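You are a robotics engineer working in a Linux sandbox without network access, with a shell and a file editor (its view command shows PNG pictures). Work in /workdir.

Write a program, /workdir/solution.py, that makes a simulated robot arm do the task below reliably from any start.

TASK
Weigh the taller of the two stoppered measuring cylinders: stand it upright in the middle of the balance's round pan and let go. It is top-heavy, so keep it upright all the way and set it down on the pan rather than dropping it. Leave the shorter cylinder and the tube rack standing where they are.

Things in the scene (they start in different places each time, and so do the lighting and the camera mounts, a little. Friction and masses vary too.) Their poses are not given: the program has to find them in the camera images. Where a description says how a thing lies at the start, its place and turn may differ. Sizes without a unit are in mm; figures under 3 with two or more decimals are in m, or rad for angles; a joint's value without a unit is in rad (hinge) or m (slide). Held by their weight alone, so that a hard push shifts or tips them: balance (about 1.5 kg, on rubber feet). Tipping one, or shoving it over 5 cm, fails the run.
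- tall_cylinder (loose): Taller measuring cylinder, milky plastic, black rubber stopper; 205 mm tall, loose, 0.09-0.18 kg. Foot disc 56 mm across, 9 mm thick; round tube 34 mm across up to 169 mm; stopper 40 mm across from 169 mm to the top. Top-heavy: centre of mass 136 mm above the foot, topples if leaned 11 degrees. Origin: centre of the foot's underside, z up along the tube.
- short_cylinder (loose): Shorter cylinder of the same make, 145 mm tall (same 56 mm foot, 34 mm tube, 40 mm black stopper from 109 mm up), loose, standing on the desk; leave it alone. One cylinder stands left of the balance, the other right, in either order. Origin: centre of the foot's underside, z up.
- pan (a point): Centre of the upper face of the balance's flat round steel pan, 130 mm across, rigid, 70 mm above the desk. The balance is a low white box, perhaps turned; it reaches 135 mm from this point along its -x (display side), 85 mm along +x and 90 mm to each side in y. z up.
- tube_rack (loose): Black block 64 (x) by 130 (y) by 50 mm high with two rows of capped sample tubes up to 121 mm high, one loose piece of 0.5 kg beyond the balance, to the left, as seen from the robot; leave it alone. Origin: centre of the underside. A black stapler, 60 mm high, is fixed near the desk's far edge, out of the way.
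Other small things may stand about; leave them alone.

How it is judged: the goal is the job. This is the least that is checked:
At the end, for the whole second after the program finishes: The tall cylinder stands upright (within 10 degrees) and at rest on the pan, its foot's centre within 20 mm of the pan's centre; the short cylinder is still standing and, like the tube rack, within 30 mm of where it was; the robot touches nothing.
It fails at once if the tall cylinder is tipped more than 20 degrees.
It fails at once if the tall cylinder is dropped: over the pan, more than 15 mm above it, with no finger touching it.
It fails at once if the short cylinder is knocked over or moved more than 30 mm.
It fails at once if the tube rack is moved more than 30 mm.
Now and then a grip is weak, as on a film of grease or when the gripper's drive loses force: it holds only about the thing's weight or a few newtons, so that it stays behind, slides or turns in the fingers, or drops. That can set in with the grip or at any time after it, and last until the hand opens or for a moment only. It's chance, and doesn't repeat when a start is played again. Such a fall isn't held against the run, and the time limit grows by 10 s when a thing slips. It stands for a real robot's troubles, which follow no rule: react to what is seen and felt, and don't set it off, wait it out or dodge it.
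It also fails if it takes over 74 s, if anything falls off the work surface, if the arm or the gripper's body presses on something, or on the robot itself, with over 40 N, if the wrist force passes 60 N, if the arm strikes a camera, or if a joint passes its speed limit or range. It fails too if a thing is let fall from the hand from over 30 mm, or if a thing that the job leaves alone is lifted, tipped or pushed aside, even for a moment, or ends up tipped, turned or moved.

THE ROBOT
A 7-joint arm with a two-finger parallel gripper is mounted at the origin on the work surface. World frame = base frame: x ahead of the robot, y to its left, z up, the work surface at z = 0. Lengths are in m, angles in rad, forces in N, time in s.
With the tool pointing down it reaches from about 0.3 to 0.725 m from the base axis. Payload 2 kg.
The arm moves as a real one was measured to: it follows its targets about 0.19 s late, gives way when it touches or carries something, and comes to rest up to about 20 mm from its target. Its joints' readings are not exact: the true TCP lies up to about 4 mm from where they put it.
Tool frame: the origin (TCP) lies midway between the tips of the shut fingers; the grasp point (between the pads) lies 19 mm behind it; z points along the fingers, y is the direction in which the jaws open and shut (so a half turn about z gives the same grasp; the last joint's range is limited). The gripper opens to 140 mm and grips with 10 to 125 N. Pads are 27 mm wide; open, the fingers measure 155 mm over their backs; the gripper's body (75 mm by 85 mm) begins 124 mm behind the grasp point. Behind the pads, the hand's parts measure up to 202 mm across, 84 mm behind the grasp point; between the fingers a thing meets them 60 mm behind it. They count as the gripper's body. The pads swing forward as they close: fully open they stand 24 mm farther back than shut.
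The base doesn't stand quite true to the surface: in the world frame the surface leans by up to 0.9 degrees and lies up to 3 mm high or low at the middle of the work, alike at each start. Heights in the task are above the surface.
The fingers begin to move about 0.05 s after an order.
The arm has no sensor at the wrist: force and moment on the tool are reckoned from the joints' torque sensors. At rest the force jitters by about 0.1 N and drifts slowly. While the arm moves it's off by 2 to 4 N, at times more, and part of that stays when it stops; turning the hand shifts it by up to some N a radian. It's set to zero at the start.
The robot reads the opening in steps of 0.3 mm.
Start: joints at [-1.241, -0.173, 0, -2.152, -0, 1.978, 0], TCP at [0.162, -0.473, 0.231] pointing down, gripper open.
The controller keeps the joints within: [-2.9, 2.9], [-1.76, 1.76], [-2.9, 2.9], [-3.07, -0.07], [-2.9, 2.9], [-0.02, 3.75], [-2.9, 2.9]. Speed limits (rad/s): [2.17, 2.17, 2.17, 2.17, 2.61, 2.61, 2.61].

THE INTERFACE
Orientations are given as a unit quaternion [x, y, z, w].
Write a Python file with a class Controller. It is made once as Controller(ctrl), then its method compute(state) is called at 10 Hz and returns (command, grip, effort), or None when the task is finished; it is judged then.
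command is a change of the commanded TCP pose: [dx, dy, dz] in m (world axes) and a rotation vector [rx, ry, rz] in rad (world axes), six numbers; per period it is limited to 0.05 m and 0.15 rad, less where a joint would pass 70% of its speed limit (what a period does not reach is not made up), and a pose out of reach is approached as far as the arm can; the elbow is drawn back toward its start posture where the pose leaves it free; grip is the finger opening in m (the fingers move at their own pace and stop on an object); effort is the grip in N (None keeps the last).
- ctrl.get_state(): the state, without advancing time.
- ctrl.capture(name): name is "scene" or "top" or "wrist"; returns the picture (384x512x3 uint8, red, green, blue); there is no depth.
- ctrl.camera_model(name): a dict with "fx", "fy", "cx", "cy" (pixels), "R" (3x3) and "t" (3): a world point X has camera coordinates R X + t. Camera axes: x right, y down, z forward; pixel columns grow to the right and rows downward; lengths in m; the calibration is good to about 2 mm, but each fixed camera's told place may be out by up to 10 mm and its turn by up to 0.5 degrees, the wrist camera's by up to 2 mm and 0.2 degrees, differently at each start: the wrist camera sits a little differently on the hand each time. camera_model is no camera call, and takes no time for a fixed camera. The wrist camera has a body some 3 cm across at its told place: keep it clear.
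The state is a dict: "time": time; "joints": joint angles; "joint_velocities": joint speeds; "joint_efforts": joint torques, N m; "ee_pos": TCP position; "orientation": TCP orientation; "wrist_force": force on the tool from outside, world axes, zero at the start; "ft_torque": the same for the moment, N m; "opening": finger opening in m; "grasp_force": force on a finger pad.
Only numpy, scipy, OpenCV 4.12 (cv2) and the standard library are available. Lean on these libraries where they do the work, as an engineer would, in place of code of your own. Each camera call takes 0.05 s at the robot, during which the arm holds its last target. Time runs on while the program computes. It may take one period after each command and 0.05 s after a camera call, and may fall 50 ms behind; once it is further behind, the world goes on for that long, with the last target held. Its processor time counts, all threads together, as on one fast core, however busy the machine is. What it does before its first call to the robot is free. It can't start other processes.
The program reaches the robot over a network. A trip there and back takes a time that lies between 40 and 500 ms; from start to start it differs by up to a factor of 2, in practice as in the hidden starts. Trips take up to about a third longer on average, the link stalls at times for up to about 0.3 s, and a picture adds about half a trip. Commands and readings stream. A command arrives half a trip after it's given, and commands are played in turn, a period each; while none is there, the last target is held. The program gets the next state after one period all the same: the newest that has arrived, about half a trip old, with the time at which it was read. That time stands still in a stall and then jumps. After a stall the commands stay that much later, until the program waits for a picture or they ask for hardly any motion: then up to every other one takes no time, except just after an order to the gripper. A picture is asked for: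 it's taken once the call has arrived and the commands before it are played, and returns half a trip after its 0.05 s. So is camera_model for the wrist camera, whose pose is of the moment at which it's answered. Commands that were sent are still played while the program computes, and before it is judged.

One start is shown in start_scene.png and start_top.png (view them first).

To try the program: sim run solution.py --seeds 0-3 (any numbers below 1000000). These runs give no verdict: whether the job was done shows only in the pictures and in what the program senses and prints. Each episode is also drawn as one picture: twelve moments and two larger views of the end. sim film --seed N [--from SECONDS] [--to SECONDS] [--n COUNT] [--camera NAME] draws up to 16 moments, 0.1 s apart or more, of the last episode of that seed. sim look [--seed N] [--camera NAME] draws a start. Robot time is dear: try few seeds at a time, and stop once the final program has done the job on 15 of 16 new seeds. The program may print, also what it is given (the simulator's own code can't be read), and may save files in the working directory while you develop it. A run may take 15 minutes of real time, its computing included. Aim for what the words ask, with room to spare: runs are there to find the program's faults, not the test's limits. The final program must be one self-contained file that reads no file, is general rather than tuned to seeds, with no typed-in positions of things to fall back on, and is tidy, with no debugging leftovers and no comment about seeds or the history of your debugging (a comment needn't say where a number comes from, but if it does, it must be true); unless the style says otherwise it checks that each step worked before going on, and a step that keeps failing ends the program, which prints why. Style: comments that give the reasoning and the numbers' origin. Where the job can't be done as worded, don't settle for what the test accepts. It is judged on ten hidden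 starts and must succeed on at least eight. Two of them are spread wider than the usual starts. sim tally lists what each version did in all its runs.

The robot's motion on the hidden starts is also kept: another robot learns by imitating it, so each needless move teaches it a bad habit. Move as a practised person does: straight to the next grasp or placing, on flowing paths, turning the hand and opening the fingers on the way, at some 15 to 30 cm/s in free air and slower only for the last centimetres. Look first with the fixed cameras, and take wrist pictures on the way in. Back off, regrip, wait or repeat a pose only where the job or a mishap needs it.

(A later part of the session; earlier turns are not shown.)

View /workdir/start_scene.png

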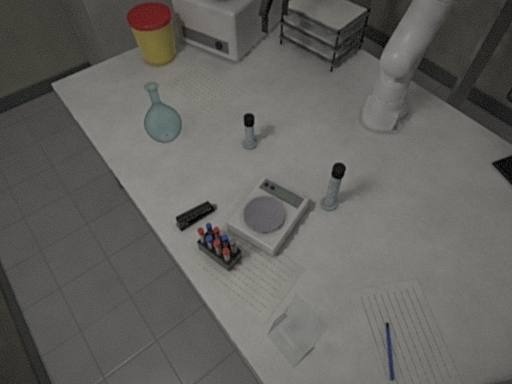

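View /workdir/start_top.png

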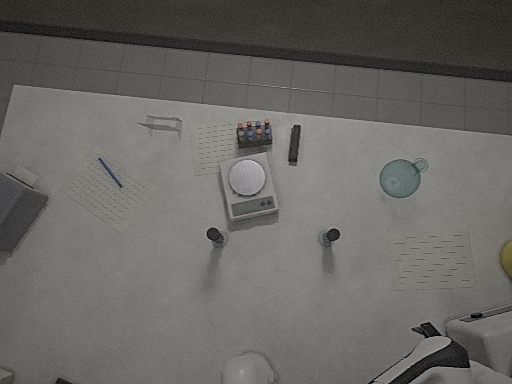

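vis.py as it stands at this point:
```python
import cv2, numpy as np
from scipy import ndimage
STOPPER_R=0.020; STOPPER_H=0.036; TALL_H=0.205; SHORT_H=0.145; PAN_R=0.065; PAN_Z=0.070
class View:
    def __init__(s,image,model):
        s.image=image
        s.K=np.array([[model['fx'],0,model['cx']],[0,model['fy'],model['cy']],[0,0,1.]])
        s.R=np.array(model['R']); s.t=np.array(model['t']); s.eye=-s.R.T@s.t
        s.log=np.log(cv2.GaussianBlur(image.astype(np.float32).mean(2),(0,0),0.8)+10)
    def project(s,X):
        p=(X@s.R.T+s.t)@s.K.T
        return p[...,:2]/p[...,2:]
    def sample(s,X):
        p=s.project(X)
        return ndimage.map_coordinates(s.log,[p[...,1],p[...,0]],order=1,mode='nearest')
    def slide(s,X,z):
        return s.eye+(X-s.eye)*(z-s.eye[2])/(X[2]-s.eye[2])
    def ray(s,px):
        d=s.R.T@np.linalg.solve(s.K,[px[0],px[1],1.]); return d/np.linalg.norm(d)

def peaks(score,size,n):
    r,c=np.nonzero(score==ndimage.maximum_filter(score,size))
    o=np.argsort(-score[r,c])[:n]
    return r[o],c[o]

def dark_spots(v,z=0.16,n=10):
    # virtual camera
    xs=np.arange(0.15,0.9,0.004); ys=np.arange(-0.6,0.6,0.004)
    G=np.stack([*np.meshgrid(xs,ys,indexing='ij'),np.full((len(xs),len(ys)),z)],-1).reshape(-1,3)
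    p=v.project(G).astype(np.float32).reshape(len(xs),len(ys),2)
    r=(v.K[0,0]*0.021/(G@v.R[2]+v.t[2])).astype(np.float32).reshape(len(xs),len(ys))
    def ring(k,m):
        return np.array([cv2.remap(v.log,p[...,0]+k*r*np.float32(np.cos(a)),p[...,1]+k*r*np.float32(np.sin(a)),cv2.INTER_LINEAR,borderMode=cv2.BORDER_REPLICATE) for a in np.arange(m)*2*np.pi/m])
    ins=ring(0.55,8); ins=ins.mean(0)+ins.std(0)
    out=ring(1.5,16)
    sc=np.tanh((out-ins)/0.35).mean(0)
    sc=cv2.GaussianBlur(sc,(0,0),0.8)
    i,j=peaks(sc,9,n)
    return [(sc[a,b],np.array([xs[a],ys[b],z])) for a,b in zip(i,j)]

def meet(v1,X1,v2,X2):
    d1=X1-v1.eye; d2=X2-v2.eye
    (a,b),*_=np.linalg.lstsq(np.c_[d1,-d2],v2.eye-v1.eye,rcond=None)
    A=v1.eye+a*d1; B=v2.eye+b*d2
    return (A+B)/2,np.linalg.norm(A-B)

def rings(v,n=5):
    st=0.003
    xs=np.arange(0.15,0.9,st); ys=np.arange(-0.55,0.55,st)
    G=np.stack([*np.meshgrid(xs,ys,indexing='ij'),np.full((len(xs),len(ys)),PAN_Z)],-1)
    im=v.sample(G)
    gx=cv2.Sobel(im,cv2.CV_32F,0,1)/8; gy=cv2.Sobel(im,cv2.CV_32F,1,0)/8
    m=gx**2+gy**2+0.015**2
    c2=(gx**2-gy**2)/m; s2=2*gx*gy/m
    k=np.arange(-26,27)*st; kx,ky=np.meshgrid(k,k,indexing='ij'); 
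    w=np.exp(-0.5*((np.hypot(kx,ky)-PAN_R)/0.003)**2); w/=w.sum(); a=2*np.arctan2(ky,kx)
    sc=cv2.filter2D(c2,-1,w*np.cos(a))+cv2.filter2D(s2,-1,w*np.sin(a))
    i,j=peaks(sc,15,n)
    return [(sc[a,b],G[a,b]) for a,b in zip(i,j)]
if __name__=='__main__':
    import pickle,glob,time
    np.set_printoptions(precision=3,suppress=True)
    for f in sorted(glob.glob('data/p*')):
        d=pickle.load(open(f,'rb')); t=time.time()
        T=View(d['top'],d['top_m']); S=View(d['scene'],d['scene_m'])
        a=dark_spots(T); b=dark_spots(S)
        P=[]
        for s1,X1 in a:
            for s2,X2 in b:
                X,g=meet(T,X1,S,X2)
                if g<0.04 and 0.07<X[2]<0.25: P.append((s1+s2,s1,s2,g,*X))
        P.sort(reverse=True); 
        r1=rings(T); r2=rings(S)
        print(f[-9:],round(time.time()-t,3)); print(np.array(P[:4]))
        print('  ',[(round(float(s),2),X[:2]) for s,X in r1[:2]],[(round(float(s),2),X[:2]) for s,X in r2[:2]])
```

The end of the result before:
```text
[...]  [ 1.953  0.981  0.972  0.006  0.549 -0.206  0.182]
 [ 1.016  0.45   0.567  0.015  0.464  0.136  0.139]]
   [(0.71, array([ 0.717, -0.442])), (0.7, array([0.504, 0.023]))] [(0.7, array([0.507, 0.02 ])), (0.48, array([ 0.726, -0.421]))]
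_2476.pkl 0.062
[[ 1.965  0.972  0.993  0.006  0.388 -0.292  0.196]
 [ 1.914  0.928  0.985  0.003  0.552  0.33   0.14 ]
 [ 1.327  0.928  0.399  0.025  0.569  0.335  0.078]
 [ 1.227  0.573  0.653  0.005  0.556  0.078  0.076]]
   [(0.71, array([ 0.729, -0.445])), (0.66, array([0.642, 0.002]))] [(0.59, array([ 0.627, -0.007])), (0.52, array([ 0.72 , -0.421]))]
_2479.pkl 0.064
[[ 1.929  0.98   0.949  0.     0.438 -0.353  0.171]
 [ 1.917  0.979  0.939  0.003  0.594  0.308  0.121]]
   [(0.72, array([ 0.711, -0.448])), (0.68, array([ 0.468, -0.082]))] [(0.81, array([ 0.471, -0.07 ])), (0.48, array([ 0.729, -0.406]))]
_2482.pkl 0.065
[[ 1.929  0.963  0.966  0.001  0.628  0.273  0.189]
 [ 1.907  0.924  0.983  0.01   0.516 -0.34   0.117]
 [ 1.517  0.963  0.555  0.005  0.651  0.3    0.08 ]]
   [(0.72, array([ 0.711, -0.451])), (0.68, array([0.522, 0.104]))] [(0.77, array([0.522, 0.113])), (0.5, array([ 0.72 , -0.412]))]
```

```bash
cd /workdir; mkdir -p logs; cat > exp1.py <<'E'
import numpy as np, pickle, time
from scipy.spatial.transform import Rotation as Rot
exec(open('/workdir/vis.py').read().split("if __name__")[0])
class Controller:
    def __init__(s,c): s.c=c; s.g=s.run(); s.L=[]; s.pics=[]; s.grip=0.14
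    def compute(s,st):
        s.st=st
        r=next(s.g,None)
        if r is None:
            pickle.dump((s.L,s.pics),open('/workdir/logs/e%d.pkl'%(time.time()*1000),'wb')); return None
        s.L.append((st,s.p.copy(),s.R.as_quat(),s.grip)); return r
    def to(s,p,R):
        c=np.r_[p-s.p,(R*s.R.inv()).as_rotvec()]; s.p=p; s.R=R; return c,s.grip,40
    def move(s,p,yaw,T,hold=0):
        p0=s.p; R0=s.R; R1=Rot.from_euler('xz',[np.pi,yaw]); n=int(T*10); rv=(R1*R0.inv()).as_rotvec()
        for i in range(1,n+1):
            u=i/n; u=u**3*(10-15*u+6*u*u)
            yield s.to(p0+(p-p0)*u,Rot.from_rotvec(rv*u)*R0)
        for i in range(hold): yield s.to(s.p,s.R)
    def snap(s):
        a=s.c.get_state(); im=s.c.capture('wrist'); b=s.c.get_state(); m=s.c.camera_model('wrist'); s.pics.append((a,im,b,m,s.c.get_state()))
    def run(s):
        s.p=s.st['ee_pos'].copy(); s.R=Rot.from_quat(s.st['orientation'])
        T=View(s.c.capture('top'),s.c.camera_model('top')); S=View(s.c.capture('scene'),s.c.camera_model('scene'))
        P=[]
        for s1,X1 in dark_spots(T):
            for s2,X2 in dark_spots(S):
                X,g=meet(T,X1,S,X2)
                if g<0.04 and 0.07<X[2]<0.25: P.append((s1+s2,*X))
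        P.sort(reverse=True); X=np.array(max(P[:2],key=lambda p:p[3])[1:]); pan=rings(S)[0][1]
        print(X,pan)
        s.grip=0.09
        yaw=np.arctan2(X[1],X[0])
        yield from s.move(np.r_[X[:2],0.27],yaw,3.5,12)
        s.snap()
        yield from s.move(np.r_[X[:2],0.22],yaw,1.0,10)
        s.snap()
        yield from s.move(np.r_[X[:2],0.30],yaw,1.0,0)
        yield from s.move(np.r_[pan[:2],0.30],yaw,2,0)
        s.snap()
        yield from s.move(np.r_[pan[:2],0.24],yaw,1,10)
E
sed -i 's/for s2,X2 in dark_spots(S):/for s2,X2 in DS:/; s/^        P=\[\]/        P=[]; DS=dark_spots(S)/' exp1.py
sim run exp1.py --seeds 0-1; cat > show1.py <<'E'
import pickle,glob,numpy as np,cv2
from scipy.spatial.transform import Rotation as Rot
np.set_printoptions(precision=1,suppress=True,linewidth=200)
rows=[]
for f in sorted(glob.glob('logs/e*'))[-2:]:
    L,pics=pickle.load(open(f,'rb'))
    for st,p,q,g in L:
        print('%.2f'%st['time'],p*1000,(st['ee_pos']-p)*1000,np.degrees((Rot.from_quat(st['orientation'])*Rot.from_quat(q).inv()).as_rotvec()),st['wrist_force'],'%.1f'%(st['opening']*1000))
    for a,im,b,m,c in pics:
        print(a['time'],b['time'],c['time'])
        R=Rot.from_quat(c['orientation']).as_matrix(); print(R.T@(-m['R'].T@m['t']-c['ee_pos'])*1000, Rot.from_matrix(m['R']@R).as_rotvec()*573)
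    rows.append(np.hstack([p[1] for p in pics]))
cv2.imwrite('pics/w.png',np.vstack(rows)[...,::-1])
E
python3 show1.py
```

View /workdir/pics/w.png

```text
seed 0: ran (15.86 s, 0.07 s of it while the program computed)
  peaks (forces smoothed over 0.04 s; joint_speed as a share of its limit): {'wrist_N': 1.21, 'joint_speed': 0.47}
  printed:
    [0.5286078  0.37299177 0.20617658] [0.609 0.068 0.07 ]
seed 1: ran (15.94 s, 0.07 s of it while the program computed)
  peaks (forces smoothed over 0.04 s; joint_speed as a share of its limit): {'wrist_N': 1.54, 'joint_speed': 0.31}
  printed:
    [ 0.56088379 -0.26667073  0.17147945] [0.429 0.14  0.07 ]
seed 0 drawn, picture: /workdir/pics/film_18_0.png
seed 1 drawn, picture: /workdir/pics/film_18_1.png
2 run
0.00 [ 161.7 -472.2  228.6] [-0.1 -0.  -0. ] [ 0.  0. -0.] [0. 0. 0.] 139.9
0.82 [ 162.3 -471.9  228.6] [-0.7 -0.4 -0.1] [ 0.   0.  -0.1] [-0.1  0.  -0.1] 139.9
0.92 [ 163.8 -471.1  228.8] [-2.2 -1.1 -0.2] [ 0.   0.  -0.3] [-0.  0. -0.] 139.9
1.02 [ 166.6 -469.7  229.1] [-5.  -2.6 -0.5] [ 0.   0.  -0.6] [-0.1 -0.  -0.1] 135.9
1.12 [ 170.9 -467.4  229.5] [-9.3 -4.8 -1. ] [ 0.   0.  -1.1] [ 0.  -0.1 -0.2] 113.5
1.23 [ 176.9 -464.3  230.2] [-15.3  -7.9  -1.6] [ 0.   0.  -1.8] [-0. -0. -0.] 90.5
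1.30 [ 184.8 -460.3  231. ] [-23.1 -11.9  -2.4] [ 0.   0.  -2.6] [ 0.  -0.   0.1] 90.0
1.43 [ 194.5 -455.3  232. ] [-32.5 -16.8  -3.4] [ 0.   0.  -3.7] [-0.3 -0.1  0.4] 90.0
1.52 [ 206.  -449.4  233.2] [-42.5 -22.2  -4.6] [ 0.   0.  -4.9] [-0.6 -0.3  0.4] 90.0
1.62 [ 219.4 -442.5  234.6] [-52.4 -27.9  -6. ] [ 0.   0.1 -5.9] [-0.4  0.2  0.3] 90.0
1.73 [ 234.5 -434.7  236.1] [-61.8 -33.6  -7.6] [ 0.   0.1 -7. ] [-0.7 -0.   0. ] 90.0
1.82 [ 251.1 -426.1  237.9] [-70.8 -39.3  -9.3] [-0.   0.2 -7.9] [-2.1 -0.  -0.3] 90.0
1.93 [ 269.2 -416.9  239.7] [-79.4 -44.8 -11.2] [-0.1  0.3 -8.8] [-0.4  0.1  0.7] 90.0
2.02 [ 288.4 -407.   241.7] [-88.7 -50.4 -13.2] [-0.1  0.4 -9.7] [-0.9  0.7  0.1] 90.0
2.12 [ 308.5 -396.6  243.8] [-96.4 -55.2 -15.2] [ -0.1   0.4 -10.5] [-0.6 -0.9 -0.5] 90.0
2.23 [ 329.3 -385.9  246. ] [-101.4  -58.3  -16.9] [ -0.2   0.4 -11. ] [0.1 0.7 0. ] 90.0
2.33 [ 350.6 -374.9  248.2] [-106.3  -60.6  -18.3] [ -0.2   0.3 -11.5] [-1.3  0.3 -0.5] 90.0
2.42 [ 372.  -363.9  250.4] [-110.   -61.8  -19.5] [ -0.3   0.2 -11.8] [-0.8  0.9  0.1] 90.0
2.52 [ 393.2 -353.   252.6] [-112.4  -62.6  -19.9] [ -0.5   0.1 -11.9] [-0.6  0.5 -0.6] 90.0
2.62 [ 414.  -342.3  254.8] [-113.6  -62.7  -19.2] [ -0.8  -0.1 -11.9] [-0.1  1.1 -0.4] 90.0
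2.73 [ 434.1 -331.9  256.8] [-114.   -61.4  -17.5] [ -1.   -0.3 -11.8] [-0.8  1.  -1.2] 90.0
2.83 [ 453.4 -322.   258.8] [-113.2  -59.4  -15.6] [ -1.2  -0.5 -11.6] [ 0.1  1.1 -0.2] 90.0
2.92 [ 471.4 -312.8  260.7] [-112.3  -57.8  -14.6] [ -1.3  -0.6 -11.4] [-0.7  0.6 -1. ] 90.0
3.02 [ 488.  -304.2  262.4] [-106.   -53.7  -13.6] [ -1.3  -0.8 -10.7] [1.  1.5 1.2] 90.0
3.12 [ 503.1 -296.4  264. ] [-99.8 -49.9 -13.3] [ -1.1  -0.9 -10.1] [ 0.8  1.8 -0.5] 90.0
3.22 [ 516.5 -289.5  265.4] [-94.  -46.2 -13.1] [-0.9 -1.1 -9.5] [0.6 1.7 0.2] 90.0
3.33 [ 528.1 -283.6  266.6] [-83.7 -39.8 -12.3] [-0.5 -1.3 -8.5] [-0.1  1.8  0.1] 90.0
3.40 [ 537.8 -278.6  267.6] [-78.9 -36.5 -12. ] [-0.3 -1.4 -8.1] [0.  1.1 0.5] 90.0
3.52 [ 545.6 -274.5  268.4] [-64.8 -28.4 -10.6] [ 0.  -1.5 -6.5] [ 2.3  2.8 -0.7] 90.0
3.62 [ 551.6 -271.5  269. ] [-56.6 -24.   -9.7] [ 0.1 -1.5 -5.6] [ 1.2  1.5 -0.8] 90.0
3.71 [ 555.9 -269.2  269.5] [-48.  -19.6  -8.9] [ 0.1 -1.5 -4.6] [ 0.9  2.5 -1.2] 90.0
3.82 [ 558.7 -267.8  269.8] [-37.3 -14.3  -8. ] [ 0.2 -1.5 -3.4] [ 0.4  3.4 -1.2] 90.0
3.92 [ 560.2 -267.   269.9] [-27.3  -9.4  -7.1] [ 0.2 -1.5 -2.3] [1.4 2.2 1. ] 90.0
4.03 [ 560.8 -266.7  270. ] [-19.   -5.2  -6.4] [ 0.3 -1.4 -1.4] [-0.5  2.1 -0.4] 90.0
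4.12 [ 560.9 -266.7  270. ] [-12.3  -1.9  -5.9] [ 0.3 -1.4 -0.7] [ 1.2  2.4 -0.9] 90.0
4.22 [ 560.9 -266.7  270. ] [-6.2  1.3 -5.4] [ 0.4 -1.4 -0.1] [ 0.7  2.  -0.9] 90.0
4.33 [ 560.9 -266.7  270. ] [-2.3  3.  -5. ] [ 0.4 -1.4  0.2] [-0.2  2.7 -0.3] 90.0
4.42 [ 560.9 -266.7  270. ] [-0.   3.6 -4.8] [ 0.5 -1.4  0.3] [-0.6  2.1 -1. ] 90.0
4.53 [ 560.9 -266.7  270. ] [ 1.1  3.5 -4.7] [ 0.5 -1.4  0.4] [-0.3  2.1 -1.3] 90.0
4.62 [ 560.9 -266.7  270. ] [ 1.4  3.  -4.5] [ 0.4 -1.3  0.4] [-0.5  2.1 -0.8] 90.0
4.72 [ 560.9 -266.7  270. ] [ 1.4  2.4 -4.5] [ 0.3 -1.3  0.3] [-0.4  2.6 -1. ] 90.0
4.83 [ 560.9 -266.7  270. ] [ 1.2  2.  -4.4] [ 0.3 -1.3  0.3] [ 0.1  2.9 -0.5] 90.0
4.92 [ 560.9 -266.7  270. ] [ 1.2  1.7 -4.4] [ 0.2 -1.2  0.3] [ 0.1  2.6 -0.3] 90.0
5.00 [ 560.9 -266.7  270. ] [ 1.1  1.5 -4.4] [ 0.1 -1.2  0.3] [ 0.1  2.4 -0.3] 90.0
5.11 [ 560.9 -266.7  270. ] [ 1.   1.2 -4.4] [ 0.1 -1.2  0.2] [0.4 2.7 0.1] 90.0
5.22 [ 560.9 -266.7  270. ] [ 1.   0.8 -4.5] [ 0.  -1.1  0.2] [0.6 3.2 0.3] 90.0
5.33 [ 560.9 -266.7  270. ] [ 0.9  0.6 -4.5] [-0.  -1.1  0.2] [0.6 3.4 0.5] 90.0
5.42 [ 560.9 -266.7  269.6] [ 0.8  0.3 -4.1] [-0.1 -1.1  0.2] [0.6 3.2 0.6] 90.0
6.17 [ 560.9 -266.7  267.1] [ 0.6 -0.7 -1.8] [-0.3 -1.   0.1] [0.2 3.  0.8] 90.0
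6.29 [ 560.9 -266.7  261.8] [ 0.5 -0.7  3.5] [-0.3 -1.   0.1] [0.1 3.2 0.8] 90.0
6.39 [ 560.9 -266.7  254.1] [ 0.5 -0.7 11.2] [-0.3 -1.   0.1] [0.1 3.2 0.8] 90.0
6.48 [ 560.9 -266.7  245. ] [ 0.5 -0.8 20.3] [-0.3 -1.   0.1] [0.4 3.1 0.6] 90.0
6.58 [ 560.9 -266.7  235.9] [ 0.4 -1.  29.3] [-0.4 -0.9  0.1] [0.6 3.3 0.8] 90.0
6.69 [ 560.9 -266.7  228.2] [ 0.2 -1.1 35.9] [-0.4 -0.8  0.1] [0.7 3.3 1.6] 90.0
6.78 [ 560.9 -266.7  222.9] [-0.1 -1.  38.7] [-0.3 -0.6  0.1] [1.1 2.9 1.8] 90.0
6.88 [ 560.9 -266.7  220.4] [-1.1 -0.6 35.9] [-0.1 -0.2  0.1] [1.8 3.1 1.4] 90.0
6.97 [ 560.9 -266.7  220. ] [-2.  -0.2 29.7] [0.1 0.2 0.1] [2.7 3.1 1.8] 90.0
7.09 [ 560.9 -266.7  220. ] [-1.9 -0.3 19.9] [0.2 0.4 0.1] [1.5 2.  0.9] 90.0
7.19 [ 560.9 -266.7  220. ] [-1.9 -0.4 11.4] [0.2 0.5 0.1] [1.2 1.9 0.5] 90.0
7.27 [ 560.9 -266.7  220. ] [-2.  -0.4  6. ] [0.3 0.5 0.1] [0.9 1.9 0.6] 90.0
7.39 [ 560.9 -266.7  220. ] [-2.4 -0.3  0.4] [0.3 0.6 0.1] [1.1 1.7 1. ] 90.0
7.48 [ 560.9 -266.7  220. ] [-2.6 -0.4 -1. ] [0.2 0.6 0. ] [0.5 2.3 1. ] 90.0
7.59 [ 560.9 -266.7  220. ] [-2.5 -0.6 -1.1] [0.2 0.6 0. ] [0.6 2.3 1.2] 90.0
7.69 [ 560.9 -266.7  220. ] [-2.4 -0.8 -1.1] [0.1 0.6 0. ] [0.7 2.4 1.1] 90.0
7.79 [ 560.9 -266.7  220. ] [-2.4 -0.9 -1.1] [0.1 0.6 0. ] [0.9 2.4 1.3] 90.0
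7.87 [ 560.9 -266.7  220. ] [-2.5 -1.1 -1.1] [0.1 0.6 0. ] [0.9 2.4 1.3] 90.0
7.99 [ 560.9 -266.7  220. ] [-2.5 -1.2 -1.2] [0.  0.7 0. ] [1.3 2.2 1.5] 90.0
8.09 [ 560.9 -266.7  220.7] [-2.6 -1.3 -1.9] [0.  0.7 0. ] [1.2 2.3 1.6] 90.0
8.85 [ 560.9 -266.7  224.6] [-2.8 -1.9 -5.9] [-0.1  0.7 -0. ] [1.1 2.6 1.5] 90.0
8.94 [ 560.9 -266.7  233. ] [ -2.8  -1.9 -14.3] [-0.1  0.7 -0. ] [0.9 2.5 1.7] 90.0
9.05 [ 560.9 -266.7  245.4] [ -2.8  -1.9 -26.7] [-0.1  0.7 -0. ] [1.  2.5 1.6] 90.0
9.15 [ 560.9 -266.7  260. ] [ -2.8  -1.9 -41.3] [-0.1  0.7 -0. ] [1.  2.4 1.7] 90.0
9.25 [ 560.9 -266.7  274.6] [ -2.9  -2.  -55.9] [-0.1  0.8 -0. ] [1.1 2.6 1.7] 90.0
9.34 [ 560.9 -266.7  287. ] [ -2.7  -2.2 -67.9] [-0.2  0.7 -0. ] [0.7 2.7 0.9] 90.0
9.45 [ 560.9 -266.7  295.4] [ -0.   -3.5 -72. ] [-0.4  0.3 -0. ] [ 1.3  1.9 -1.2] 90.0
9.55 [ 560.9 -266.7  299.3] [  2.2  -4.8 -66.6] [-0.6 -0.1 -0.1] [ 1.7  3.1 -1.6] 90.0
9.65 [ 560.9 -266.7  300. ] [  2.8  -5.4 -53.3] [-0.8 -0.2 -0.1] [ 2.   2.4 -0.7] 90.0
9.75 [ 560.7 -266.2  300. ] [  2.9  -6.  -37.3] [-0.9 -0.3 -0.1] [0.7 3.  0.1] 90.0
9.84 [ 559.8 -263.2  300. ] [  3.7  -9.  -23.8] [-1.  -0.5 -0.2] [ 0.9  2.3 -0.8] 90.0
9.95 [ 557.4 -255.8  300. ] [  6.1 -16.2 -12.1] [-1.  -0.6 -0.2] [ 0.9  2.  -0.9] 90.0
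10.05 [ 553.2 -243.1  300. ] [ 10.5 -29.   -6.7] [-1.  -0.7 -0.2] [ 1.7  2.1 -0.4] 90.0
10.15 [ 547.2 -224.6  300. ] [ 16.3 -47.4  -5.2] [-1.  -0.6 -0.2] [ 1.9  1.9 -0.5] 90.0
10.25 [ 539.4 -200.4  300. ] [ 23.9 -71.   -5.4] [-1.  -0.6 -0.2] [ 1.7  1.5 -0.9] 90.0
10.35 [ 529.9 -171.   300. ] [ 34.  -98.2  -5.5] [-0.9 -0.5 -0. ] [ 1.4  0.7 -0.2] 90.0
10.45 [ 519.  -137.6  300. ] [  46.1 -126.6   -5.5] [-0.8 -0.5  0.4] [2.1 1.  0.9] 90.0
10.55 [ 507.2 -101.2  300. ] [  57.3 -153.3   -5.7] [-0.6 -0.4  0.8] [ 1.8  0.9 -0.5] 90.0
10.65 [494.9 -63.3 300. ] [  65.6 -175.2   -5.5] [-0.4 -0.1  1. ] [ 2.1  0.3 -0.4] 90.0
10.74 [482.7 -25.5 300. ] [  72.1 -191.8   -4.6] [-0.1  0.3  1.1] [ 2.8 -0.5  0.1] 90.0
10.83 [470.9  10.9 300. ] [  76.2 -201.    -2.9] [0.1 0.6 1.2] [ 2.7  1.1 -0.2] 90.0
10.95 [460.   44.4 300. ] [  74.8 -193.3   -0.4] [0.3 1.  1.3] [ 1.5  0.9 -0.2] 90.0
11.04 [450.5  73.7 300. ] [  73.4 -186.9    1.4] [0.4 1.2 1.4] [ 2.2  1.7 -0.9] 90.0
11.15 [442.7  97.9 300. ] [  67.  -167.5    2.6] [0.4 1.3 1.5] [2.7 0.4 0.2] 90.0
11.23 [436.6 116.4 300. ] [  61.2 -152.8    3. ] [0.3 1.3 1.6] [ 1.4  1.  -0.3] 90.0
11.34 [432.5 129.2 300. ] [  49.9 -124.4    2.8] [0.1 1.3 1.7] [1.9 3.1 0.4] 90.0
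11.44 [430.1 136.5 300. ] [ 38.7 -97.5   2.4] [-0.1  1.3  1.7] [ 1.4  1.6 -0.4] 90.0
11.54 [429.2 139.5 300. ] [ 27.6 -70.9   1.8] [-0.3  1.2  1.7] [ 1.2  3.2 -0.5] 90.0
11.64 [429. 140. 300.] [ 17.7 -47.2   1.3] [-0.5  1.1  1.6] [1.6 2.1 0. ] 90.0
11.75 [429.  140.  299.5] [  9.5 -27.5   1.3] [-0.7  1.   1.6] [ 1.5  3.4 -1. ] 90.0
12.48 [429.  140.  296.5] [ 0.3 -3.7  2.7] [-0.7  0.9  1.2] [1.6 1.4 0.8] 90.0
12.59 [429.  140.  290.2] [ 0.3 -3.6  9. ] [-0.7  0.9  1.2] [1.6 1.6 0.9] 90.0
12.69 [429. 140. 281.] [ 0.2 -3.6 18.2] [-0.7  0.9  1.2] [1.5 1.7 1. ] 90.0
12.77 [429. 140. 270.] [ 0.2 -3.5 29.2] [-0.7  0.9  1.2] [1.3 1.6 1. ] 90.0
12.88 [429. 140. 259.] [ 0.1 -2.8 39.7] [-0.5  0.9  1.2] [1.6 1.7 1. ] 90.0
12.99 [429.  140.  249.8] [ 0.1 -2.  46.9] [-0.3  0.8  1.2] [1.9 1.  1.5] 90.0
13.09 [429.  140.  243.5] [ 0.  -1.2 48.4] [-0.2  0.8  1.1] [1.8 2.4 1.6] 90.0
13.18 [429.  140.  240.5] [-0.3 -0.6 44.4] [-0.   0.7  1.1] [0.9 2.  1.3] 90.0
13.29 [429. 140. 240.] [-1.1 -0.2 34.1] [0.1 0.7 1. ] [2.1 2.8 1.5] 90.0
13.39 [429. 140. 240.] [-2.   0.1 23.4] [0.2 0.7 1. ] [1.7 2.4 1.7] 90.0
13.49 [429. 140. 240.] [-3.   0.6 13.4] [0.3 0.8 1. ] [1.7 3.1 1.4] 90.0
13.59 [429. 140. 240.] [-3.8  0.8  5.8] [0.4 0.9 1. ] [ 1.9  2.  -0.2] 90.0
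13.69 [429. 140. 240.] [-4.2  0.8  1.4] [0.4 0.9 0.9] [1.7 2.9 0.1] 90.0
13.79 [429. 140. 240.] [-4.4  0.7  0. ] [0.4 0.9 0.9] [ 2.   3.1 -0.4] 90.0
13.89 [429. 140. 240.] [-4.3  0.8  0.2] [0.5 0.9 0.9] [ 1.7  3.2 -0.3] 90.0
13.99 [429. 140. 240.] [-4.2  0.9  0.5] [0.5 0.8 0.9] [ 1.8  3.1 -0.4] 90.0
14.08 [429. 140. 240.] [-4.2  0.9  0.7] [0.5 0.8 0.9] [ 1.7  3.2 -0.3] 90.0
14.18 [429. 140. 240.] [-4.2  0.9  1. ] [0.5 0.8 0.9] [ 1.9  3.2 -0.5] 90.0
14.28 [429. 140. 240.] [-4.2  0.9  1.2] [0.5 0.8 0.9] [ 1.6  3.3 -0.6] 90.0
5.425 5.8333 6.0667
[ -66.3  -20.4 -223.6] [ 89.  -89.5 896.6]
8.0917 8.5 8.7417
[ -66.3  -20.4 -223.6] [ 89.  -89.5 896.6]
11.75 12.1417 12.3667
[ -66.4  -20.4 -223.6] [ 89.  -89.5 896.6]
0.00 [ 161.7 -472.   228.6] [-0.1 -0.2 -0. ] [ 0.  0. -0.] [0. 0. 0.] 139.9
0.82 [ 162.3 -470.8  228.6] [-0.6 -1.4 -0.1] [-0.  -0.  -0.2] [-0.1 -0.2 -0.1] 139.9
0.93 [ 163.7 -467.6  228.8] [-2.  -4.7 -0.2] [ 0.   0.  -0.6] [-0.  -0.2 -0.1] 139.9
1.02 [ 166.2 -461.7  229.1] [ -4.6 -10.6  -0.5] [ 0.   0.  -1.3] [ 0.  -0.4 -0.2] 139.1
1.12 [ 170.2 -452.6  229.5] [ -8.5 -19.7  -1. ] [ 0.   0.  -2.5] [ 0.1 -0.3 -0.2] 113.5
1.22 [ 175.7 -439.8  230.2] [-14.1 -32.4  -1.6] [ 0.   0.  -4.1] [ 0.2 -0.3 -0.2] 91.6
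1.32 [ 182.9 -423.3  231. ] [-21.3 -48.8  -2.5] [ 0.   0.  -6.2] [-0.1 -0.3  0.3] 90.0
1.43 [ 191.8 -402.7  232. ] [-29.3 -68.2  -4.4] [ 0.1  0.1 -8.6] [-0.6 -0.1  0.2] 90.0
1.52 [ 202.4 -378.2  233.2] [-37.8 -90.3  -6.9] [  0.3   0.2 -11.4] [-0.9 -0.7  0.3] 90.0
1.61 [ 214.7 -349.9  234.6] [ -46.3 -113.6   -9.5] [  0.4   0.3 -14.3] [-1.  -0.9 -0.9] 90.0
1.72 [ 228.6 -318.   236.1] [ -53.9 -135.9  -11.4] [  0.4   0.5 -16.9] [-1.4 -1.1 -1.3] 90.0
1.83 [ 243.9 -282.7  237.9] [ -60.3 -155.8  -12.2] [  0.3   0.6 -19.1] [-1.4 -1.3 -0.7] 90.0
1.93 [ 260.5 -244.6  239.7] [ -66.5 -176.2  -12.5] [  0.1   0.6 -21.5] [-1.4 -1.  -0.6] 90.0
2.03 [ 278.1 -203.9  241.7] [ -71.7 -193.7  -12.6] [  0.1   0.5 -23.6] [-2.  -0.8 -1.2] 90.0
2.13 [ 296.6 -161.3  243.8] [ -76.7 -209.   -12.4] [  0.1   0.5 -25.6] [-1.9 -0.7 -1.7] 90.0
2.23 [ 315.8 -117.2  246. ] [ -81.  -221.7  -12.1] [  0.2   0.5 -27.4] [-3.5 -1.2 -0.8] 90.0
2.34 [335.3 -72.2 248.2] [ -82.7 -227.9  -11.7] [  0.3   0.5 -28.4] [-2.1 -1.5 -1.9] 90.0
2.43 [354.9 -27.  250.4] [ -86.1 -236.9  -11.6] [  0.4   0.5 -29.8] [-3.  -1.1  0.2] 90.0
2.52 [374.5  18.  252.6] [ -90.5 -246.8  -11.7] [  0.3   0.5 -31.3] [-2.7 -1.6 -0.3] 90.0
2.63 [393.6  62.1 254.8] [ -88.3 -239.5  -11.1] [  0.2   0.3 -30.4] [-2.3 -1.8 -0.8] 90.0
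2.73 [412.1 104.7 256.9] [ -88.8 -237.1  -11. ] [  0.   -0.  -29.8] [-3.4 -2.1 -1.1] 90.0
2.83 [429.8 145.3 258.8] [ -89.7 -232.6  -12.1] [ -0.1  -0.4 -28.7] [-3.4 -1.6 -0.6] 90.0
2.93 [446.3 183.5 260.7] [ -93.3 -225.9  -14.2] [ -0.3  -0.5 -27.6] [-2.9 -1.  -1. ] 90.0
3.02 [461.6 218.8 262.4] [ -97.7 -221.4  -14.1] [ -0.7  -0.6 -26.8] [-4.1 -2.4 -1.8] 90.0
3.14 [475.5 250.7 264. ] [ -95.2 -204.6  -11.2] [ -1.3  -1.  -24.4] [-5.7 -4.1 -0.8] 90.0
3.23 [487.8 279.  265.4] [ -92.6 -193.4   -9.3] [ -1.1  -1.3 -23.1] [-4.6 -2.7 -0.6] 90.0
3.33 [498.4 303.5 266.6] [ -87.3 -176.    -7.9] [ -0.7  -1.4 -21. ] [-5.2 -2.1 -0.7] 90.0
3.43 [507.4 324.  267.6] [ -80.7 -159.3   -7. ] [ -0.8  -1.4 -18.7] [-6.  -2.9 -1.5] 90.0
3.53 [514.5 340.6 268.4] [ -73.  -141.7   -6.2] [ -1.   -1.4 -16.2] [-5.6 -2.2 -1.4] 90.0
3.62 [520.1 353.3 269. ] [ -64.9 -125.1   -5.4] [ -1.   -1.4 -13.8] [-5.3 -4.5 -1.4] 90.0
3.73 [524.  362.4 269.5] [ -53.5 -104.    -4.5] [ -0.7  -1.6 -11.1] [-5.5 -3.7 -1.4] 90.0
3.83 [526.6 368.3 269.8] [-40.1 -79.8  -4. ] [-0.1 -1.9 -8.3] [-5.3 -4.  -0.2] 90.0
3.94 [528.  371.5 269.9] [-29.7 -57.5  -4.2] [ 0.3 -1.7 -5.7] [-6.  -3.6 -0.9] 90.0
4.03 [528.5 372.8 270. ] [-22.9 -40.7  -4.4] [ 0.6 -1.5 -3.8] [-5.5 -3.1 -0.7] 90.0
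4.13 [528.6 373.  270. ] [-16.4 -25.6  -4.6] [ 0.8 -1.1 -2.1] [-4.6 -4.8 -0.6] 90.0
4.23 [528.6 373.  270. ] [-11.2 -14.5  -4.9] [ 1.  -0.8 -1.1] [-4.5 -4.7 -0.6] 90.0
4.33 [528.6 373.  270. ] [-7.5 -6.7 -5.3] [ 1.1 -0.6 -0.6] [-5.7 -4.4 -1.7] 90.0
4.41 [528.6 373.  270. ] [-5.6 -2.6 -5.6] [ 1.2 -0.4 -0.4] [-6.1 -4.5 -2.1] 90.0
4.53 [528.6 373.  270. ] [-3.2  0.7 -5.7] [ 1.1 -0.4 -0.3] [-5.6 -4.9 -0.4] 90.0
4.63 [528.6 373.  270. ] [-1.6  0.8 -5.5] [ 0.9 -0.5 -0.4] [-6.4 -4.5 -0.6] 90.0
4.73 [528.6 373.  270. ] [-0.1  0.2 -5.2] [ 0.7 -0.7 -0.5] [-6.4 -4.1 -0.5] 90.0
4.83 [528.6 373.  270. ] [ 1.3 -0.4 -5.3] [ 0.5 -0.9 -0.6] [-6.3 -4.  -0.8] 90.0
4.92 [528.6 373.  270. ] [ 2.3 -0.9 -5.6] [ 0.3 -1.  -0.7] [-6.2 -3.8 -0.8] 90.0
5.03 [528.6 373.  270. ] [ 3.2 -1.3 -6.2] [ 0.1 -1.1 -0.8] [-6.5 -3.8 -0.9] 90.0
5.13 [528.6 373.  270. ] [ 3.6 -1.1 -6.6] [ 0.  -1.1 -0.9] [-6.6 -4.1 -0.7] 90.0
5.23 [528.6 373.  270. ] [ 3.8 -0.8 -7. ] [ 0.  -1.1 -1. ] [-6.7 -4.4 -0.2] 90.0
5.33 [528.6 373.  270. ] [ 4.  -0.6 -7.3] [ 0. -1. -1.] [-6.6 -4.3 -0.5] 90.0
5.43 [528.6 373.  269.6] [ 4.3 -0.3 -7.1] [ 0. -1. -1.] [-6.5 -4.6 -0.3] 90.0
6.13 [528.6 373.  267.1] [ 5.3  0.6 -5.4] [ 0. -1. -1.] [-6.2 -4.5 -0.7] 90.0
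6.26 [528.6 373.  261.8] [ 5.4  0.5 -0.1] [ 0. -1. -1.] [-6.  -4.5 -0.8] 90.0
6.36 [528.6 373.  254.1] [5.4 0.5 7.6] [ 0. -1. -1.] [-5.9 -4.4 -0.7] 90.0
6.44 [528.6 373.  245. ] [ 5.4  0.5 16.6] [ 0. -1. -1.] [-6.  -4.4 -0.6] 90.0
6.56 [528.6 373.  235.9] [ 5.3  0.4 25.3] [ 0.  -0.9 -1. ] [-6.  -4.4 -0.5] 90.0
6.66 [528.6 373.  228.2] [ 5.3  0.3 32.5] [-0.  -0.9 -1. ] [-5.8 -3.9 -0.2] 90.0
6.75 [528.6 373.  222.9] [ 5.   0.  36.8] [-0.1 -0.8 -1. ] [-5.6 -3.5  0.4] 90.0
6.87 [528.6 373.  220.4] [ 2.7 -1.6 34.8] [-0.4 -0.4 -1. ] [-5.9 -2.5  0.2] 90.0
6.96 [528.6 373.  220. ] [ 1.3 -2.7 28.7] [-0.6 -0.2 -1. ] [-5.8 -3.9  1. ] 90.0
7.05 [528.6 373.  220. ] [ 0.7 -3.1 20.7] [-0.7 -0.1 -1. ] [-5.7 -4.2  0.3] 90.0
7.16 [528.6 373.  220. ] [ 0.3 -3.5 11. ] [-0.8  0.  -1. ] [-5.3 -3.7  1. ] 90.0
7.26 [528.6 373.  220. ] [ 0.  -3.8  4. ] [-0.8  0.1 -1. ] [-4.5 -3.3 -0.8] 90.0
7.36 [528.6 373.  220. ] [-0.2 -4.1 -0.1] [-0.9  0.2 -1. ] [-4.9 -4.3 -0.6] 90.0
7.46 [528.6 373.  220. ] [-0.3 -4.1 -1.5] [-0.9  0.2 -1. ] [-4.6 -4.6 -0.5] 90.0
7.56 [528.6 373.  220. ] [-0.  -3.9 -1.7] [-0.8  0.1 -1. ] [-4.3 -4.3 -0.1] 90.0
7.66 [528.6 373.  220. ] [ 0.1 -3.7 -1.9] [-0.8  0.1 -1. ] [-4.1 -4.1 -0.2] 90.0
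7.76 [528.6 373.  220. ] [ 0.1 -3.7 -2.2] [-0.8  0.1 -1. ] [-4.  -4.  -0.4] 90.0
7.86 [528.6 373.  220. ] [ 0.2 -3.6 -2.4] [-0.8  0.1 -1. ] [-3.9 -4.  -0.2] 90.0
7.96 [528.6 373.  220. ] [ 0.2 -3.6 -2.6] [-0.8  0.1 -1. ] [-4.1 -4.1 -0.3] 90.0
8.06 [528.6 373.  220.7] [ 0.2 -3.6 -3.5] [-0.8  0.2 -1. ] [-3.9 -3.9 -0.2] 90.0
8.78 [528.6 373.  224.6] [ 0.4 -3.6 -8.1] [-0.9  0.1 -1. ] [-4.2 -4.   0.2] 90.0
8.88 [528.6 373.  233. ] [  0.4  -3.6 -16.5] [-0.9  0.1 -1. ] [-4.3 -4.   0.2] 90.0
8.97 [528.6 373.  245.4] [  0.4  -3.6 -28.8] [-0.9  0.1 -1. ] [-4.3 -4.   0.3] 90.0
9.07 [528.6 373.  260. ] [  0.4  -3.6 -43.5] [-0.9  0.2 -1. ] [-4.4 -4.1  0.2] 90.0
9.19 [528.6 373.  274.6] [  0.4  -3.6 -58.2] [-0.9  0.2 -1. ] [-4.4 -4.2  0.3] 90.0
9.28 [528.6 373.  287. ] [  0.6  -3.4 -69.7] [-0.8  0.1 -1. ] [-4.6 -4.2 -0.2] 90.0
9.38 [528.6 373.  295.4] [  2.8  -1.8 -73.4] [-0.5 -0.3 -1. ] [-4.5 -3.7 -2.9] 90.0
9.45 [528.6 373.  299.3] [  4.4  -0.8 -71.4] [-0.4 -0.6 -1. ] [-5.6 -4.1 -2.8] 90.0
9.59 [528.6 373.  300. ] [  5.3  -0.4 -53. ] [-0.2 -0.8 -1.1] [-5.5 -3.8 -1.7] 90.0
9.68 [528.7 372.6 300. ] [  5.1  -0.2 -38.3] [-0.1 -1.  -1.1] [-5.2 -5.  -1.6] 90.0
9.78 [529.3 370.4 300. ] [  4.4   2.1 -25. ] [-0.  -1.1 -1.1] [-5.3 -4.9 -1. ] 90.0
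9.88 [530.7 364.9 300. ] [  2.8   7.6 -13.6] [ 0.  -1.2 -1.1] [-5.3 -4.5 -0.2] 90.0
9.98 [533.3 355.3 300. ] [ 0.2 17.2 -7.6] [ 0.1 -1.2 -1.1] [-5.4 -5.3 -0.1] 90.0
10.07 [536.9 341.4 300. ] [-3.5 31.  -5.5] [ 0.1 -1.2 -1.1] [-5.7 -4.4 -0.7] 90.0
10.18 [541.7 323.3 300. ] [-8.4 48.7 -5.2] [ 0.  -1.2 -1.1] [-5.4 -3.7 -1.1] 90.0
10.28 [547.5 301.3 300. ] [-13.6  69.4  -5.3] [-0.  -1.2 -1.1] [-5.5 -4.  -0.9] 90.0
10.38 [554.1 276.2 300. ] [-18.2  91.3  -5.5] [-0.1 -1.1 -1. ] [-6.2 -2.8 -0.1] 90.0
10.48 [561.3 248.9 300. ] [-20.9 112.   -5.6] [-0.2 -1.2 -1. ] [-6.  -1.4 -0.7] 90.0
10.57 [568.8 220.5 300. ] [-23.2 131.4  -5.5] [-0.3 -1.2 -0.9] [-5.9 -1.9 -0.3] 90.0
10.68 [576.3 192.1 300. ] [-24.3 143.3  -5.5] [-0.5 -1.1 -0.9] [-5.1 -1.8 -0.6] 90.0
10.78 [583.5 164.8 300. ] [-25.2 149.1  -5.1] [-0.7 -0.9 -0.9] [-5.8 -1.6 -0. ] 90.0
10.88 [590.1 139.7 300. ] [-25.3 148.2  -4.3] [-0.9 -0.7 -1. ] [-5.5 -1.7 -0.2] 90.0
10.98 [595.9 117.7 300. ] [-24.6 141.1  -3.5] [-1.  -0.5 -1. ] [-5.  -2.9 -1.2] 90.0
11.08 [600.7  99.6 300. ] [-23.2 128.9  -2.8] [-1.1 -0.2 -1.1] [-6.  -3.1 -1.5] 90.0
11.18 [604.3  85.7 300. ] [-21.  112.6  -2.4] [-1.2  0.  -1.1] [-5.3 -3.1 -1.3] 90.0
11.29 [606.9  76.1 300. ] [-17.6  90.9  -2.3] [-1.2  0.2 -1.2] [-6.4 -3.5 -0.8] 90.0
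11.38 [608.3  70.6 300. ] [-14.2  72.2  -2.4] [-1.2  0.4 -1.2] [-5.7 -2.5  0.1] 90.0
11.48 [608.9  68.4 300. ] [-10.1  51.1  -2.6] [-1.1  0.4 -1.2] [-5.6 -3.7 -1.3] 90.0
11.57 [609.  68. 300.] [-7.  33.4 -2.6] [-1.1  0.5 -1.2] [-4.6 -3.3 -0.6] 90.0
11.68 [609.   68.  299.5] [-4.4 16.8 -2. ] [-1.   0.5 -1.2] [-4.8 -3.8 -0.4] 90.0
12.42 [609.   68.  296.5] [-1.9 -3.3  1. ] [-0.9  0.6 -1.1] [-4.6 -3.1 -1.3] 90.0
12.49 [609.   68.  290.2] [-1.9 -3.3  7.3] [-0.9  0.6 -1.1] [-4.4 -3.  -1.1] 90.0
12.61 [609.  68. 281.] [-1.9 -3.3 16.6] [-0.9  0.6 -1.1] [-4.3 -3.  -1.1] 90.0
12.71 [609.  68. 270.] [-1.9 -3.3 27.5] [-0.9  0.6 -1.1] [-4.3 -2.9 -1.1] 90.0
12.82 [609.  68. 259.] [-1.9 -3.3 38.4] [-0.9  0.6 -1.1] [-4.2 -2.9 -0.9] 90.0
12.92 [609.   68.  249.8] [-1.5 -3.3 46.3] [-0.9  0.5 -1.1] [-4.8 -3.9  0. ] 90.0
13.02 [609.   68.  243.5] [-1.  -3.1 48.4] [-0.9  0.5 -1.1] [-4.2 -4.5  0.6] 90.0
13.12 [609.   68.  240.5] [-0.6 -2.8 44. ] [-0.8  0.4 -1. ] [-5.  -3.6  1.3] 90.0
13.22 [609.  68. 240.] [-0.6 -2.7 34.5] [-0.8  0.4 -1. ] [-4.9 -4.3  0.5] 90.0
13.32 [609.  68. 240.] [-0.9 -2.7 23.3] [-0.8  0.5 -1. ] [-6.3 -4.6  0.9] 90.0
13.42 [609.  68. 240.] [-1.3 -2.7 12.8] [-0.8  0.6 -1. ] [-6.6 -3.   0.4] 90.0
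13.53 [609.  68. 240.] [-1.9 -2.7  4.2] [-0.8  0.7 -1. ] [-6.1 -2.8  0.5] 90.0
13.60 [609.  68. 240.] [-2.3 -2.7  0.6] [-0.8  0.7 -1. ] [-5.  -4.1  0.2] 90.0
13.71 [609.  68. 240.] [-2.5 -2.6 -1.4] [-0.7  0.7 -1. ] [-5.  -4.7 -0.1] 90.0
13.81 [609.  68. 240.] [-2.3 -2.4 -1.4] [-0.7  0.7 -0.9] [-4.9 -4.5  0.2] 90.0
13.92 [609.  68. 240.] [-2.1 -2.3 -1.4] [-0.7  0.7 -0.9] [-5.2 -4.3  0.2] 90.0
14.01 [609.  68. 240.] [-2.1 -2.2 -1.4] [-0.6  0.7 -0.9] [-5.3 -4.2  0.2] 90.0
14.12 [609.  68. 240.] [-2.1 -2.1 -1.5] [-0.6  0.7 -0.9] [-5.3 -4.3  0.3] 90.0
14.22 [609.  68. 240.] [-2.1 -2.  -1.5] [-0.6  0.7 -0.9] [-5.4 -4.2  0.3] 90.0
5.4333 5.825 6.0583
[ -66.3  -20.4 -223.6] [ 89.  -89.5 896.6]
8.0583 8.45 8.6833
[ -66.3  -20.4 -223.6] [ 89.  -89.5 896.6]
11.6833 12.0917 12.3167
[ -66.3  -20.4 -223.6] [ 89.  -89.5 896.6]
```

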